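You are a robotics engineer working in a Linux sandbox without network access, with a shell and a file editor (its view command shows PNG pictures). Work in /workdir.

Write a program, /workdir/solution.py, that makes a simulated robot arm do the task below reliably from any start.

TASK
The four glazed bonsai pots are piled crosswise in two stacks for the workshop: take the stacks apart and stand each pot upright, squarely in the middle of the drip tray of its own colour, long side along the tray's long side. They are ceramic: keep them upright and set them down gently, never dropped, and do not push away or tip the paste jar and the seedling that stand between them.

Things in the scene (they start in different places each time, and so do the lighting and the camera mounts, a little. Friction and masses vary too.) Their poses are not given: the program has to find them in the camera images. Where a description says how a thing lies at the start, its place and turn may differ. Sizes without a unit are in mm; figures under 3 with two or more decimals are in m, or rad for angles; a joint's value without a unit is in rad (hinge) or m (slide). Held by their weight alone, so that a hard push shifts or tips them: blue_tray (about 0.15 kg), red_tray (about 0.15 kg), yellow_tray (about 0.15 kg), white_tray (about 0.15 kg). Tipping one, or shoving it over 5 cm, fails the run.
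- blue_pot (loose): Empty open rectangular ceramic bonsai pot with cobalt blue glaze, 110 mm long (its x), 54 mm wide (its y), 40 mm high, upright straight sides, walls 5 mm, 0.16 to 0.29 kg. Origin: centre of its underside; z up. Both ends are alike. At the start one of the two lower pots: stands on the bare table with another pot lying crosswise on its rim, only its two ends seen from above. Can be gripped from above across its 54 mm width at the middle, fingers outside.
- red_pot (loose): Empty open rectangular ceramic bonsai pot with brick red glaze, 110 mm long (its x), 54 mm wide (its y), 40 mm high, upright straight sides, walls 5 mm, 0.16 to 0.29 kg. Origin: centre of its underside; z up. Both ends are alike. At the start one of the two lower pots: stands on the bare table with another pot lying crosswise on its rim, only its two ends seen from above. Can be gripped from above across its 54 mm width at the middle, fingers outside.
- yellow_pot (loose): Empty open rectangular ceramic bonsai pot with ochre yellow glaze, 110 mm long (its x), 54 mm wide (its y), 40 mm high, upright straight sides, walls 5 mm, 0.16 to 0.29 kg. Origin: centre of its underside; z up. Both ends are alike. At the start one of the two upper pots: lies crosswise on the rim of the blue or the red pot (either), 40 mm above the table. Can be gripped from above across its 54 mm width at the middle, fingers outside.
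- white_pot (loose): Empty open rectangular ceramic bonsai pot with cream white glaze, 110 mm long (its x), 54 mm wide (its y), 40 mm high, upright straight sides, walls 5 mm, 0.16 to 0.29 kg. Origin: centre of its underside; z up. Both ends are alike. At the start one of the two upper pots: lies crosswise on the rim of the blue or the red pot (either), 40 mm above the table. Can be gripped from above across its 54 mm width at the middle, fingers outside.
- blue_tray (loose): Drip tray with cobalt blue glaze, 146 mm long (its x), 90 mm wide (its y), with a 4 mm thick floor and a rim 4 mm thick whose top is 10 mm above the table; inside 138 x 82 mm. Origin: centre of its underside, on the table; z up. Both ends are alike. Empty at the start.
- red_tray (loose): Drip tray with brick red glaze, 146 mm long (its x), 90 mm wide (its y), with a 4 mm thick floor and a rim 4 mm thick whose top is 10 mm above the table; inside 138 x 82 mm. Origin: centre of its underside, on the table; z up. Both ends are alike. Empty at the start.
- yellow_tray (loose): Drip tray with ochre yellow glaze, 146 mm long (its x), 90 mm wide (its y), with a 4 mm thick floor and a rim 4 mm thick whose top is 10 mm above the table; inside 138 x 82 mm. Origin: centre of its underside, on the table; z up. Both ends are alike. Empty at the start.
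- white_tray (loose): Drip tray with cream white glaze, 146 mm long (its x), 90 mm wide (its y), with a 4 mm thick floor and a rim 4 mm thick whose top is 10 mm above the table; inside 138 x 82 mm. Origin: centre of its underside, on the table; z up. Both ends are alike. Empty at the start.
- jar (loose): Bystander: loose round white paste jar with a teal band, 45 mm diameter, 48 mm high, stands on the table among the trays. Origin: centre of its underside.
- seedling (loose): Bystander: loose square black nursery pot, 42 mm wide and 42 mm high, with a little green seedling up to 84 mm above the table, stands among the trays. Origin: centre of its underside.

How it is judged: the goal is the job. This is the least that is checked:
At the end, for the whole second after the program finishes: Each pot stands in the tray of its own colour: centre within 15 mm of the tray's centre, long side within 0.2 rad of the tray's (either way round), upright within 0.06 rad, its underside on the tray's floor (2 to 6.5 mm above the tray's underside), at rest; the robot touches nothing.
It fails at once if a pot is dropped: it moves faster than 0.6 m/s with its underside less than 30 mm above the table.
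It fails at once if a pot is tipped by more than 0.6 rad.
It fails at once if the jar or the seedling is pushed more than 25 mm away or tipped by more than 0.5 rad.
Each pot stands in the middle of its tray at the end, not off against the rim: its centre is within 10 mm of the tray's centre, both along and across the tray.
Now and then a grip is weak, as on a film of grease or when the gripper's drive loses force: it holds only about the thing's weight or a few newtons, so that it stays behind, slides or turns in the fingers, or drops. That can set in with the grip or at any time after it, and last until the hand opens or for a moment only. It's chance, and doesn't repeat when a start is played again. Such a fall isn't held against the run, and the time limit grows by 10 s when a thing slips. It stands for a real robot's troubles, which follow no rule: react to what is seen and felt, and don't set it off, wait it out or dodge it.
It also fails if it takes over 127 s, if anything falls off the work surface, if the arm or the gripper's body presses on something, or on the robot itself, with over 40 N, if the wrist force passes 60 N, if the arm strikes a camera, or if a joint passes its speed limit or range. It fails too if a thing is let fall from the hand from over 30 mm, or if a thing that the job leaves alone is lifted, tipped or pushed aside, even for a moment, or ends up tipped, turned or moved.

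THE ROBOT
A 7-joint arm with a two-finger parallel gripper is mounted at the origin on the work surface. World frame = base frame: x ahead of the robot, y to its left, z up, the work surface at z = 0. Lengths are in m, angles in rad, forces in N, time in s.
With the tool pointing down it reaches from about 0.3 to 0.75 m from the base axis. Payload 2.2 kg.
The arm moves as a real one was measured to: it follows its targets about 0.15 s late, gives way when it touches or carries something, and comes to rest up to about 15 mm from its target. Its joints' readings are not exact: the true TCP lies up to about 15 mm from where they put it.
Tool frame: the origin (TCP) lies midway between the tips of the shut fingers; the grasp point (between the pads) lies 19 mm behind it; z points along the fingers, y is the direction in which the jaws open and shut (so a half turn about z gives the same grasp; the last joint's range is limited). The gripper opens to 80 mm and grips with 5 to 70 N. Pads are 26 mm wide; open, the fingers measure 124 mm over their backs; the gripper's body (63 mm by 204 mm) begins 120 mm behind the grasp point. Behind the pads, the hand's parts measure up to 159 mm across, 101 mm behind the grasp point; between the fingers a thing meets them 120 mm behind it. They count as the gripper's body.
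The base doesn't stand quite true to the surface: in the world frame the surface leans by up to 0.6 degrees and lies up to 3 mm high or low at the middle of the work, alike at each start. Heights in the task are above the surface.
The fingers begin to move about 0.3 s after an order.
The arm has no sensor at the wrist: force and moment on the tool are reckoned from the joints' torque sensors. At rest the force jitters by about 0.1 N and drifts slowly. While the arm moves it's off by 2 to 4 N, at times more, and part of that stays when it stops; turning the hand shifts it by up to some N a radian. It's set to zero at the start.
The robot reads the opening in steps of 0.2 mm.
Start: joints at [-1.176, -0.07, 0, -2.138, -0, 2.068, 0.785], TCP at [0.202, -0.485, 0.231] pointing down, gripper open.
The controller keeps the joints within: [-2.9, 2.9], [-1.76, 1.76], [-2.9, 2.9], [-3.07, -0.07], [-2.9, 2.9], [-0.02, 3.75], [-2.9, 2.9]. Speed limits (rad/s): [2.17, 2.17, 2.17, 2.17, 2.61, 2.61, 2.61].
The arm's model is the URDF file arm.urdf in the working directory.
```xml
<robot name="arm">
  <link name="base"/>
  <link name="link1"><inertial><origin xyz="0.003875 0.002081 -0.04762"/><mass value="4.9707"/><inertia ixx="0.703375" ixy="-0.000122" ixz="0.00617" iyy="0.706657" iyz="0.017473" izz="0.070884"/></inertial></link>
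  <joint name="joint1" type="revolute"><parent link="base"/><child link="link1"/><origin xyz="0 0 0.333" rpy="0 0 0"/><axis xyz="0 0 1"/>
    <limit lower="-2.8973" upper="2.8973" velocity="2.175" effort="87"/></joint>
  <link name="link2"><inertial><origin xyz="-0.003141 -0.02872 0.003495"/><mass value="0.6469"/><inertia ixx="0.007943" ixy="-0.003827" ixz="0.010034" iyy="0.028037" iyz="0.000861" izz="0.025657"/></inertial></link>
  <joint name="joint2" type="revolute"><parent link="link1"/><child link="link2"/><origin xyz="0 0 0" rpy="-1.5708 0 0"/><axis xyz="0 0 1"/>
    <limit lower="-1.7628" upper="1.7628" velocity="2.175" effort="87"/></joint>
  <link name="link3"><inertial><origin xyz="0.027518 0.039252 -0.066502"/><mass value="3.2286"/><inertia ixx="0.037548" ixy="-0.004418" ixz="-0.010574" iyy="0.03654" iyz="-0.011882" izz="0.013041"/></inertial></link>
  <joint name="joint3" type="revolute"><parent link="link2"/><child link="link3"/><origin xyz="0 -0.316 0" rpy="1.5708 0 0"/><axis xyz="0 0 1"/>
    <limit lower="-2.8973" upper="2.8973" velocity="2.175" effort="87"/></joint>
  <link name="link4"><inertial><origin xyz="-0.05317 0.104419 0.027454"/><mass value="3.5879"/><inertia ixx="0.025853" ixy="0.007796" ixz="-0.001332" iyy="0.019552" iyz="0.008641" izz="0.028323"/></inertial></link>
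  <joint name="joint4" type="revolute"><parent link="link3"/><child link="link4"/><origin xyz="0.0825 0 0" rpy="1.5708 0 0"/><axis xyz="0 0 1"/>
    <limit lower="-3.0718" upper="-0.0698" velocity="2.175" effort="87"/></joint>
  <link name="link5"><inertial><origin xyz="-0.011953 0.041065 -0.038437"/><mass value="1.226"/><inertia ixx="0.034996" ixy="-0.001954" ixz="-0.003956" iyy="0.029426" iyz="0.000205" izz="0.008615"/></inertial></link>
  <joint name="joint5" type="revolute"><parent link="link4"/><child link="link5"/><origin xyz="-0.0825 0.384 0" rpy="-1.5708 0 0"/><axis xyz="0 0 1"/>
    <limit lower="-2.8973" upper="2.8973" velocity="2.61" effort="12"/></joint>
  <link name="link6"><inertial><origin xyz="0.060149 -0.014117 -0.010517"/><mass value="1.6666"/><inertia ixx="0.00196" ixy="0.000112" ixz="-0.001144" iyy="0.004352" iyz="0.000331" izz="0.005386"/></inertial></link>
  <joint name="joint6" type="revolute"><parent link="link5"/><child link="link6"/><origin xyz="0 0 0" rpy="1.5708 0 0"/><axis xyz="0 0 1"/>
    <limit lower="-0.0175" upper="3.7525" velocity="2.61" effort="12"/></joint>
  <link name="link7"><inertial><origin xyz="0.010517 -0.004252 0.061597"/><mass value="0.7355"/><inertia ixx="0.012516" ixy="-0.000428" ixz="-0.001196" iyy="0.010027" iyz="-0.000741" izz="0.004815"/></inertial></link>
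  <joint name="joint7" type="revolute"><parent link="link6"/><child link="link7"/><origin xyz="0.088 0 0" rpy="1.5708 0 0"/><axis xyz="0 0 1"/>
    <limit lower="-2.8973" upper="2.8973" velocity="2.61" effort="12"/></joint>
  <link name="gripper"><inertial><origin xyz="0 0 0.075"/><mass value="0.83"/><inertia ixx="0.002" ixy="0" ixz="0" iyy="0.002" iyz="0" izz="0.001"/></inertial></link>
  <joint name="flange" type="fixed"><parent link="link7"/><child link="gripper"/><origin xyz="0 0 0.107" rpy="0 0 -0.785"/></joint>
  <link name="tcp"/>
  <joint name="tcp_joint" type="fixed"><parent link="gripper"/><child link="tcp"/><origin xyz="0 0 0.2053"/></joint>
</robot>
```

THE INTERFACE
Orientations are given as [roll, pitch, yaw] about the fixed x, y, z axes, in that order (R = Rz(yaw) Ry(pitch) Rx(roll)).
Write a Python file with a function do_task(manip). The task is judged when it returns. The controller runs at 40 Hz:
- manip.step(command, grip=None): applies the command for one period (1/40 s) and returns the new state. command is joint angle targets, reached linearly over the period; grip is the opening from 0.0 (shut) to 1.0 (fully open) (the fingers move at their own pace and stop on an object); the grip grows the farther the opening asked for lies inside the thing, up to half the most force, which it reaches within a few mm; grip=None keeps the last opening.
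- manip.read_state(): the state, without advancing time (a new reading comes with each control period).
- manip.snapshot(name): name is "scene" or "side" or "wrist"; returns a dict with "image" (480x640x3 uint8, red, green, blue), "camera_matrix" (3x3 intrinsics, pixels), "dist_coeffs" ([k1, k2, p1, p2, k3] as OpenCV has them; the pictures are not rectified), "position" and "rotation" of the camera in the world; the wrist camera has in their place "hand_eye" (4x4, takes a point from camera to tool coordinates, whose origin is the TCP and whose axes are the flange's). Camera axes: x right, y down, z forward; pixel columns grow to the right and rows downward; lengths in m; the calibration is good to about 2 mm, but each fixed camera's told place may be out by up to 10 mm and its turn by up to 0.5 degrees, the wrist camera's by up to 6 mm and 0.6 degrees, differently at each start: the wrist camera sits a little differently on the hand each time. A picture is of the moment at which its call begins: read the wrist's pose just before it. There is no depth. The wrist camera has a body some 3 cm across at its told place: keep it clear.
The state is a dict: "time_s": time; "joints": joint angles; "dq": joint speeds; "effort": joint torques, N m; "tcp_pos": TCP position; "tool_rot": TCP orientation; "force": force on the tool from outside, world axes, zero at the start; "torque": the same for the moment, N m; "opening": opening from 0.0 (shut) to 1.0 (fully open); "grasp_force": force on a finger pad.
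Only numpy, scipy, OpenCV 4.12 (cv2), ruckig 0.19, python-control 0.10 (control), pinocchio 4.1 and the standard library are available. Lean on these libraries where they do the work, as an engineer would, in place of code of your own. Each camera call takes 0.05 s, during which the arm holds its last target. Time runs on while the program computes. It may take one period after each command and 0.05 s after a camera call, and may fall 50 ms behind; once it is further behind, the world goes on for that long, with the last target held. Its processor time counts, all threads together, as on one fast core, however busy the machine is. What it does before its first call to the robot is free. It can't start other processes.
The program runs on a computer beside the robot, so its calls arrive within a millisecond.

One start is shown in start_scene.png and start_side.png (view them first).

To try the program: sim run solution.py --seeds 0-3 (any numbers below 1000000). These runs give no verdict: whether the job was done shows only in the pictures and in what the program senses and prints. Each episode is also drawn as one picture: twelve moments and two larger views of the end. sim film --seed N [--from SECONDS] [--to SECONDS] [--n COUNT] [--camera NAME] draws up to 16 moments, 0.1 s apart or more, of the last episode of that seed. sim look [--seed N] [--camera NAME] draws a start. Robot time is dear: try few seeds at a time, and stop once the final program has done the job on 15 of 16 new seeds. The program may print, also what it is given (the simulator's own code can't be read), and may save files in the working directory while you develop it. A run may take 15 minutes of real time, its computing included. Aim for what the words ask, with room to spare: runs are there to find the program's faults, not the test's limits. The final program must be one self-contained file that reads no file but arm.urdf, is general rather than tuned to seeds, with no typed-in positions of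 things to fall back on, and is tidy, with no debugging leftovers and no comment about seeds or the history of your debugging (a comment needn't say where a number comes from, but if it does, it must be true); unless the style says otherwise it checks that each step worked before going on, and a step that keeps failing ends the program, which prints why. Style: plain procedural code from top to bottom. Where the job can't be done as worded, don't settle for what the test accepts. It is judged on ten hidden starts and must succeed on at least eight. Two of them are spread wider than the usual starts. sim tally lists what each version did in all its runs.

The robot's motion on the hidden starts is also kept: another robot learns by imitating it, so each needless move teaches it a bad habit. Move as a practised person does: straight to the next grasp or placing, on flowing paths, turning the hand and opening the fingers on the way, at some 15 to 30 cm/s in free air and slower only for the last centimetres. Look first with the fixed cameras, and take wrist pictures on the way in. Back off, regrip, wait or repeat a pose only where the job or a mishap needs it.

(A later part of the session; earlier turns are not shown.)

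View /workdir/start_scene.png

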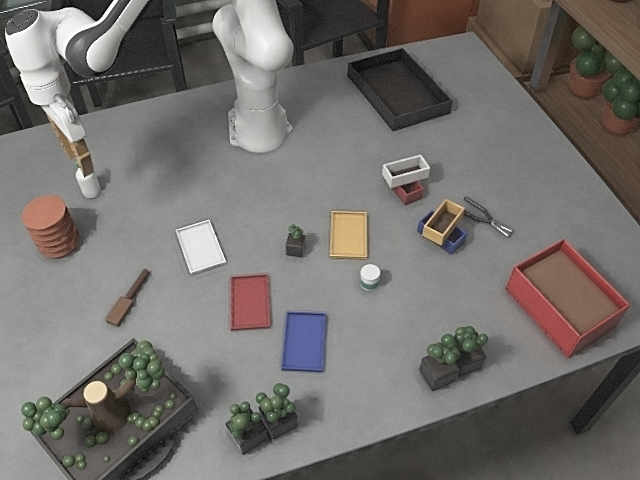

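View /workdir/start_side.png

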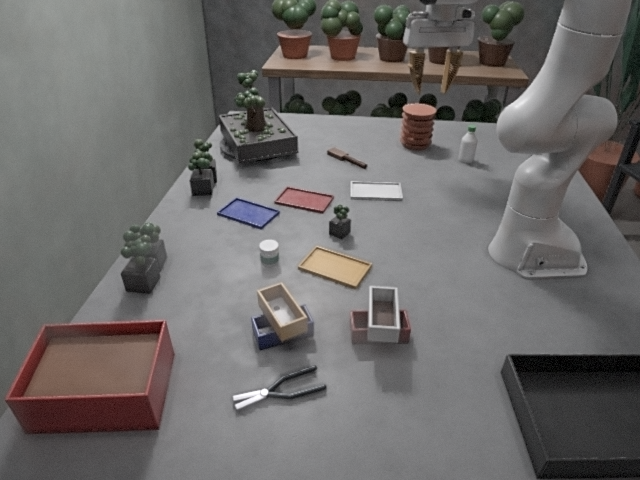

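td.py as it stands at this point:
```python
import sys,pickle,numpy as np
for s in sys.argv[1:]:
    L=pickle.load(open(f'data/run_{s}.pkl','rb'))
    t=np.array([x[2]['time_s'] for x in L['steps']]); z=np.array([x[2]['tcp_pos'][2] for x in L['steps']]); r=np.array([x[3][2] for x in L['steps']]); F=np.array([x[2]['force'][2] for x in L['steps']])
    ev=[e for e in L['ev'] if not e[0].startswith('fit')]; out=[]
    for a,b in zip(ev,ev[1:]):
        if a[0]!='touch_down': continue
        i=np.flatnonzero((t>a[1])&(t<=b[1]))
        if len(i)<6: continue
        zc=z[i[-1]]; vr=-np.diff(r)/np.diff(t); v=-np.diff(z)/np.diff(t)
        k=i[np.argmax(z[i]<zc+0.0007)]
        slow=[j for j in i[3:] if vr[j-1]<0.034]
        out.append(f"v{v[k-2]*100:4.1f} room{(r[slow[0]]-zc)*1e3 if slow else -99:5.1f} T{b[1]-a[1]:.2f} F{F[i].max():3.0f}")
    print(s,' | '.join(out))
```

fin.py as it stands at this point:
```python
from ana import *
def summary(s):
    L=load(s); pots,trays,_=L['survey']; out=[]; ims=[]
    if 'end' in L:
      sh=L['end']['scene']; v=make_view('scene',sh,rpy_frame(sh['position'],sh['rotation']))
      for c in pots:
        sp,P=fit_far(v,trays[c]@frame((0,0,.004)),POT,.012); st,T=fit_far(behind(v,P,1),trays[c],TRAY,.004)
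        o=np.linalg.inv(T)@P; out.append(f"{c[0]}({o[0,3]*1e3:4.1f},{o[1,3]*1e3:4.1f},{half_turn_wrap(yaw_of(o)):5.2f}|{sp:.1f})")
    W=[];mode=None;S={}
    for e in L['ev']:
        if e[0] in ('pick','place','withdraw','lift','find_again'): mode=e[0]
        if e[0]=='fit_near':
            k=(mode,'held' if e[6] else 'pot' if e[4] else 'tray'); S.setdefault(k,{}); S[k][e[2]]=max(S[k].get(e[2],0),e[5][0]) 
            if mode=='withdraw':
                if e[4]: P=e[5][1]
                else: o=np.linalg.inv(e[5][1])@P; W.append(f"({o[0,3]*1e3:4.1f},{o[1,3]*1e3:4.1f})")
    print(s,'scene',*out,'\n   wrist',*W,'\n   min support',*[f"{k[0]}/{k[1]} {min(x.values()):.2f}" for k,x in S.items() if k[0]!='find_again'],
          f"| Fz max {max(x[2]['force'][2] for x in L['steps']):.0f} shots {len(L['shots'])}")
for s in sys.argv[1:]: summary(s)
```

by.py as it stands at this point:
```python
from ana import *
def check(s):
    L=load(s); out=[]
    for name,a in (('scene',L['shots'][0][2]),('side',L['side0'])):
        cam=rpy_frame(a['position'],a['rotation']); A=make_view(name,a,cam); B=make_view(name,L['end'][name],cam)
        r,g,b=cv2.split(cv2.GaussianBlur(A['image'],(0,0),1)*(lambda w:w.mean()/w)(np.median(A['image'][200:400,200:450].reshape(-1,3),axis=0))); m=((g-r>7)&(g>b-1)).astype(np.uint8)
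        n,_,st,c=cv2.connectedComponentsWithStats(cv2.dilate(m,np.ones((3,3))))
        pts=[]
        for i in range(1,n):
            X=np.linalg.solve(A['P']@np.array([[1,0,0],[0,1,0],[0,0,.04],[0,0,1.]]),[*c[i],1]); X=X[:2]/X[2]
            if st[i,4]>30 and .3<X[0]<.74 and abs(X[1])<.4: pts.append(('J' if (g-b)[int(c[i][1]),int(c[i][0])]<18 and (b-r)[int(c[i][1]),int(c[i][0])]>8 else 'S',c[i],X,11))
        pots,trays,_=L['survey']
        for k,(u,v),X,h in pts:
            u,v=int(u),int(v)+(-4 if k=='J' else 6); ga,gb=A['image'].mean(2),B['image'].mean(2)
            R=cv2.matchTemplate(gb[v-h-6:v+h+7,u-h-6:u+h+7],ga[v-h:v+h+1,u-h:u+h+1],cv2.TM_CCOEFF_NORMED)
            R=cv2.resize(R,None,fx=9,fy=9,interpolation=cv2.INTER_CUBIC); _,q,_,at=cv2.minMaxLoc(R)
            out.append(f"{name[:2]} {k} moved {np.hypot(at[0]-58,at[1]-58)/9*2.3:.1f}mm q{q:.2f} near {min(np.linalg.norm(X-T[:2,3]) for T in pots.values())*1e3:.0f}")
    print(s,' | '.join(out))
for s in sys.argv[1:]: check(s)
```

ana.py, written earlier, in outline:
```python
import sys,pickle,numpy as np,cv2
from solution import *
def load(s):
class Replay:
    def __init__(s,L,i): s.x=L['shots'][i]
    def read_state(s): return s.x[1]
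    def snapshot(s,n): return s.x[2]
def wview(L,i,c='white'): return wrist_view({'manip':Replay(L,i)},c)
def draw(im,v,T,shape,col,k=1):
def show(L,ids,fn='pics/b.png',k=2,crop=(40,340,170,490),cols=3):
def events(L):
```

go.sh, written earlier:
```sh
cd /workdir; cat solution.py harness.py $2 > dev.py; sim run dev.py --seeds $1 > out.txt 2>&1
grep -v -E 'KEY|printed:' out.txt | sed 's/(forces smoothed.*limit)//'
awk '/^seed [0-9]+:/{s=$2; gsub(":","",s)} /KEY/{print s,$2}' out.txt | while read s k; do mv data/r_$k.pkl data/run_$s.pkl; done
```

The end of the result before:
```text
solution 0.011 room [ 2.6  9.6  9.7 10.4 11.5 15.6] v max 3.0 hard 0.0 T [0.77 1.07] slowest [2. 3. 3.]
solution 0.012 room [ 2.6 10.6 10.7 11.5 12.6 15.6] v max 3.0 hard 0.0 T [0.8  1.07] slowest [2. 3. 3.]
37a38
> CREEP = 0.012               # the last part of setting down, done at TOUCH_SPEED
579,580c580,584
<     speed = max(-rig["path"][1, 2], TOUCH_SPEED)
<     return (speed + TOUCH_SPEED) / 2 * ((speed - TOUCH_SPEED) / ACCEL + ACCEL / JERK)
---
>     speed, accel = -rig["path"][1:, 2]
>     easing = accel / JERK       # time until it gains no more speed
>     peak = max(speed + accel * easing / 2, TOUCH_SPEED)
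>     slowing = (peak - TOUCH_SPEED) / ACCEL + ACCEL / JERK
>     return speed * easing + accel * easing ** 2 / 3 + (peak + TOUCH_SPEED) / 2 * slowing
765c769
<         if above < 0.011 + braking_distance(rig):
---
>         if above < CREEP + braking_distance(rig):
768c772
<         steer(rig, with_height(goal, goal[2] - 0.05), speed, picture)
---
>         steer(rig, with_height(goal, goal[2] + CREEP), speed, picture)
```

```bash
cd /workdir && md5sum solution.py; bash go.sh 212; python td.py 212
```

```text
d73febe6a474407bf4c1b4c264b0daea  solution.py
seed 212: ran (33.84 s, 0.92 s of it while the program computed)
  peaks : {'wrist_N': 8.21, 'joint_speed': 0.78}
    all four pots stand in their trays
seed 212 drawn, picture: /workdir/pics/film_62_212.png
1 run
212 v 3.8 room  9.0 T0.85 F  7 | v 3.5 room  9.1 T0.95 F  9 | v 3.2 room  9.4 T0.90 F 10 | v 3.4 room  9.7 T0.93 F  8
```

```bash
cd /workdir && bash go.sh 300-303; python td.py 300 301 302 303; python fin.py 300 301 302 303; python by.py 300 301 302 303
```

```text
seed 300: ran (31.93 s, 0.98 s of it while the program computed)
  peaks : {'wrist_N': 6.93, 'joint_speed': 0.62}
    all four pots stand in their trays
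seed 301: ran (31.62 s, 0.88 s of it while the program computed)
  peaks : {'wrist_N': 8.11, 'joint_speed': 0.73}
    all four pots stand in their trays
seed 302: ran (33.43 s, 0.86 s of it while the program computed)
  peaks : {'wrist_N': 5.78, 'joint_speed': 0.52}
    all four pots stand in their trays
seed 303: ran (34.05 s, 0.85 s of it while the program computed)
  peaks : {'wrist_N': 10.78, 'joint_speed': 0.81}
    red pot: it slipped in the fingers while being lifted
    all four pots stand in their trays
seed 300 drawn, picture: /workdir/pics/film_66_300.png
seed 301 drawn, picture: /workdir/pics/film_66_301.png
seed 302 drawn, picture: /workdir/pics/film_66_302.png
seed 303 drawn, picture: /workdir/pics/film_66_303.png
4 run
300 v 3.7 room 12.7 T0.90 F 14 | v 2.6 room  6.4 T0.78 F 10 | v 3.8 room 13.2 T1.05 F  6 | v 3.7 room 11.0 T0.90 F  9
301 v 2.6 room 11.8 T0.97 F  5 | v 3.6 room 13.2 T0.95 F 13 | v 3.5 room  7.5 T0.90 F  9 | v 3.7 room  9.3 T0.85 F  8
302 v 3.1 room 11.6 T0.88 F  4 | v 3.0 room 11.2 T0.93 F  9 | v 3.9 room 11.8 T1.00 F  9 | v 4.0 room 12.0 T1.00 F 10
303 v11.8 room -3.4 T0.60 F 17 | v 3.6 room  9.9 T0.88 F 14 | v 3.8 room 12.6 T0.90 F 15 | v 1.7 room -0.0 T0.25 F  4 | v 3.6 room 11.9 T0.92 F 11
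300 scene y( 1.4,-1.9,-0.01|1.0) w( 6.2,-1.2, 0.10|0.4) r(-0.3, 0.1,-0.05|0.9) b(-1.6, 1.4,-0.01|1.0) 
   wrist (-2.6, 0.5) ( 1.7,-1.3) (-3.1, 0.9) ( 0.9,-1.7) 
   min support pick/pot 0.00 lift/held 0.70 place/held 0.62 place/tray 0.71 withdraw/pot 0.57 withdraw/tray 0.70 | Fz max 14 shots 45
301 scene y( 0.6,-3.2,-0.01|1.0) w( 0.1,-0.8,-0.01|1.0) r(-1.1,-0.6, 0.00|0.9) b(-1.0, 6.5,-0.02|0.9) 
   wrist (-2.0, 0.5) (-2.7, 0.0) (-3.8,-1.1) ( 0.3,-0.7) 
   min support pick/pot 0.78 lift/held 0.63 place/held 0.50 place/tray 0.00 withdraw/pot 0.53 withdraw/tray 0.79 | Fz max 13 shots 43
302 scene y( 0.8,-1.8, 0.01|1.0) w(-13.0,-4.3,-0.03|0.5) r(-1.4, 0.6,-0.01|0.9) b(-0.4, 0.7, 0.01|0.9) 
   wrist (-2.7,-0.3) ( 3.2,-3.3) ( 1.5,-1.2) ( 1.8,-0.9) 
   min support pick/pot 0.00 lift/held 0.69 place/held 0.54 place/tray 0.80 withdraw/pot 0.60 withdraw/tray 0.78 | Fz max 10 shots 44
303 scene y( 2.0,-0.1, 0.09|0.7) w( 3.1, 5.7,-0.02|1.0) r(-0.4,-1.7,-0.05|0.8) b(-2.5, 3.0,-0.01|0.9) 
   wrist ( 3.0, 2.5) ( 3.2, 3.8) (-6.1,-0.9) (-1.3, 2.0) ( 1.2,-0.9) 
   min support pick/pot 0.43 lift/held 0.52 place/held 0.49 place/tray 0.00 withdraw/pot 0.39 withdraw/tray 0.52 | Fz max 17 shots 51
300 sc J moved 0.0mm q1.00 near 121 | sc S moved 0.0mm q0.99 near 150 | si S moved 0.6mm q0.89 near 202 | si J moved 0.6mm q0.98 near 145
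301 sc S moved 0.0mm q0.92 near 111 | sc S moved 0.3mm q0.99 near 341 | si S moved 0.7mm q0.75 near 115 | si J moved 0.3mm q1.00 near 304
302 sc S moved 11.0mm q0.58 near 417 | sc S moved 0.3mm q0.98 near 205 | si S moved 0.3mm q0.97 near 187 | si J moved 0.7mm q0.97 near 454
303 sc S moved 14.7mm q0.42 near 119 | sc S moved 13.3mm q0.09 near 258 | sc S moved 0.6mm q0.92 near 158 | si S moved 0.5mm q0.91 near 118 | si J moved 0.3mm q1.00 near 117
```

```bash
cd /workdir && python ana.py 303 | head -60; python - <<'E'
from ana import *
L=load(303)
ev=[e for e in L['ev'] if e[0]=='touch_down']; t0=ev[0][1]
for x in L['steps']:
    s=x[2]
    if t0-.2<s['time_s']<t0+.7: print(round(s['time_s'],3),s['tcp_pos']*1e3,round(x[3][2]*1e3,1),s['force'])
ids=sorted({e[2] for e in L['ev'] if e[0].startswith('fit') and 0<e[1]<t0+1.7})
print(ids); show(L,ids[-9:])
E
```

View /workdir/pics/b.png

View /workdir/pics/film_66_302.png

```text
make_rig 0 []
survey 0 []
pick 0 ['white']
   2.66 #1 pot  0.79 [ 700.  -202.7   19.6] 1.171 tcp [ 557.4 -283.1  133.4]
      (wide, from [ 693.9 -203.3   40. ] )
   2.96 #2 pot  0.43 [ 696.6 -210.9   12.4] 1.172 tcp [ 627.2 -246.7  133. ]
      (wide, from [ 700.  -202.7   19.6] )
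   3.26 #3 pot  0.43 [ 696.5 -209.3   28.2] 1.171 tcp [ 690.1 -214.3  128.8]
      (wide, from [ 700.  -202.7   19.6] )
   3.56 #4 pot  0.52 [ 694.4 -211.3   26.3] 1.168 tcp [ 697.3 -203.2   84.9]
      (wide, from [ 700.  -202.7   19.6] )
   3.83 #5 pot  0.48 [ 698.1 -210.5   31.6] 1.170 tcp [ 695.6 -208.3   70.4]
   3.83 #5 pot  0.49 [ 698.1 -210.5   31.6] 1.170 tcp [ 695.6 -208.3   70.4]
      (wide, from [ 694.4 -211.3   26.3] )
   4.48 #5 pot  0.28 [ 691.  -214.   -21.1] -0.984 tcp [ 695.6 -208.3   70.4]
   4.48 #5 pot  0.49 [ 698.7 -202.7    0.7] -0.542 tcp [ 695.6 -208.3   70.4]
   4.48 #5 pot  0.63 [ 693.6 -207.8  -18.5] -0.496 tcp [ 695.6 -208.3   70.4]
   4.48 #5 pot  0.61 [ 693.5 -207.9  -19. ] -0.495 tcp [ 695.6 -208.3   70.4]
   4.48 #5 pot  0.27 [ 705.  -193.5   -9.6] -0.111 tcp [ 695.6 -208.3   70.4]
   4.48 #5 pot  0.31 [ 704.7 -195.5   -6.8] -0.179 tcp [ 695.6 -208.3   70.4]
   4.48 #5 pot  0.30 [ 697.6 -229.5  -22.8] 0.244 tcp [ 695.6 -208.3   70.4]
lift 4.83 ['white']
   5.21 #6 held 0.36 [ 8.2  6.8 12.8] [-0.   0.5]
   5.21 #6 held 0.32 [27.9  2.   0.4] [ -0.2 -19. ]
   5.21 #6 held 0.36 [20.3  1.7  5.4] [  0.1 -12. ]
   5.21 #6 held 0.35 [ 7.9  7.7 16.7] [-0.   0.1]
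   5.21 #6 held 0.47 [ 2.   1.  11.9] [-0.5  8.4]
   5.21 #6 held 0.31 [-5.8  3.  11.3] [-0.4 21.4]
   5.21 #6 held 0.26 [ 9.1  0.9 18.9] [  0.3 -12.5]
   5.21 #6 held 0.34 [10.   0.8 17.7] [ 0.3 -3.1]
   5.21 #6 held 0.40 [ 9.3  2.5 -0.4] [0.  1.3]
   5.21 #6 held 0.37 [-2.6 -1.9 45.6] [-0.5  8.4]
   5.21 #6 held 0.30 [-9.4 -3.1 33.2] [-0.8 22.2]
   5.21 #6 held 0.52 [ 2.7  1.1 10.4] [-0.5  7.8]
place 5.21 ['white']
   6.41 #7 held 0.48 [3.6 6.  8.6] [-0.2  7. ]
   6.41 #7 held 0.47 [22.3  4.2 10.2] [ -0.8 -14.6]
   6.41 #7 held 0.31 [ 7.   7.  15.1] [-0.5  1.3]
   6.41 #7 held 0.49 [3.6 5.9 8.5] [-0.2  7. ]
   6.41 #7 held 0.41 [ 0.9  4.3 16.7] [-0.5 15.7]
   6.41 #7 held 0.30 [-7.9  3.8  7.1] [ 0.1 27. ]
   6.41 #7 held 0.38 [10.1  3.3 27.6] [ -0.8 -15.1]
   6.41 #7 held 0.40 [ 7.4  3.2 33.5] [-0.5 -2.3]
   6.41 #7 held 0.34 [ 5.1  3.4 31.5] [-0.4  0.3]
   6.41 #7 held 0.35 [-1.9  0.8 39.3] [-0.4 17.1]
   6.41 #7 held 0.32 [-4.8  2.  27.1] [-0.5 27. ]
   6.41 #7 held 0.45 [7.6 4.6 2.6] [-0.2  6.9]
   6.41 #7 tray 0.68 [627.6 184.9  -3.4] 0.052 tcp [649.9  25.3 135.8]
      (wide, from [623.4 182.8  -8.7] )
   6.71 #8 held 0.50 [4.2 5.7 7.3] [-0.2  6.4]
   6.71 #8 tray 0.64 [629.4 186.2  -2. ] 0.048 tcp [638.5 104.4 136.2]
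      (wide, from [626.6 185.7  -8.7] )
   7.01 #9 held 0.52 [5.5 5.1 4.7] [-0.3  5.1]
   7.01 #9 tray 0.86 [630.6 184.9   3.7] 0.051 tcp [628.3 176.3 131.1]
   7.31 #10 held 0.52 [5.6 5.2 4.4] [-0.3  5. ]
   7.31 #10 tray 0.71 [630.7 187.5 -15.8] 0.057 tcp [625.  189.9  77.8]
touch_down 7.38 []
   7.66 #11 held 0.52 [5.7 5.1 4.3] [-0.3  4.9]
   7.66 #11 tray 0.83 [629.3 190.3 -17. ] 0.057 tcp [625.4 192.1  18.2]
open_hand 7.98 []
7.208 [624.  191.9  97.1] 85.0 [-0.3  4.8  1.1]
7.233 [624.3 191.6  92.1] 80.5 [-1.3  4.8  2.1]
7.258 [624.6 191.1  87.2] 76.0 [0.2 6.  3.2]
7.283 [624.8 190.6  82.5] 71.5 [0.6 5.4 1. ]
7.308 [625.  189.9  77.8] 67.0 [-0.4  5.6  1.6]
7.383 [625.2 188.2  64. ] 53.5 [-0.3  5.1  3.5]
7.408 [625.  187.9  59.4] 49.0 [1.1 3.8 1.6]
7.433 [624.8 187.6  54.9] 44.5 [ 0.1  3.3 -0.7]
7.458 [624.6 187.5  50.5] 40.0 [-0.8  4.8  1.9]
7.483 [624.8 187.8  46.4] 35.5 [-2.4  5.6  1.7]
7.508 [625.  188.4  42.4] 31.1 [-2.2  4.5  2.5]
7.533 [625.2 189.2  38.2] 26.8 [-2.   3.9  2.7]
7.558 [625.3 190.   34.1] 22.8 [-0.7  5.5  0.7]
7.583 [625.4 190.9  30. ] 19.1 [-0.7  5.6  0. ]
7.608 [625.4 191.5  25.9] 15.8 [ 0.6  4.6 -0.2]
7.633 [625.4 191.9  21.9] 12.9 [0.2 3.9 1.8]
7.658 [625.4 192.1  18.2] 10.6 [-2.1  5.3 -0.7]
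7.733 [625.3 192.4   9.4] 6.0 [-1.4  5.5 -0.1]
7.758 [625.5 192.5   7.4] 5.0 [-6.8  3.9 16.7]
7.783 [626.1 192.7   7.3] 4.2 [-4.8  3.8 14.1]
7.808 [627.  193.1   8.2] 3.4 [-1.4  4.5  4.4]
7.833 [627.7 193.6   8.9] 2.6 [1.8 3.  2.1]
7.858 [627.7 194.    9. ] 1.9 [0.8 3.6 1.8]
7.883 [627.3 194.5   8.7] 1.1 [-0.3  3.3  1.1]
7.908 [626.8 195.    8.1] 0.4 [-0.8  3.7  4.7]
7.933 [626.6 195.4   7.6] -0.4 [-0.3  3.6  9.8]
7.958 [626.7 195.5   7.6] -1.1 [-1.8  4.  11.1]
7.983 [626.7 195.5   7.6] -1.9 [-2.3  3.5 11. ]
8.008 [626.7 195.5   7.6] -1.9 [-2.   3.8 11.2]
8.033 [626.7 195.5   7.5] -1.9 [-1.9  3.6 11.6]
8.058 [626.7 195.5   7.5] -1.9 [-1.9  3.6 12. ]
[1, 2, 3, 4, 5, 6, 7, 8, 9, 10, 11, 12, 13]
Exception ignored on flushing sys.stdout:
BrokenPipeError: [Errno 32] Broken pipe
```

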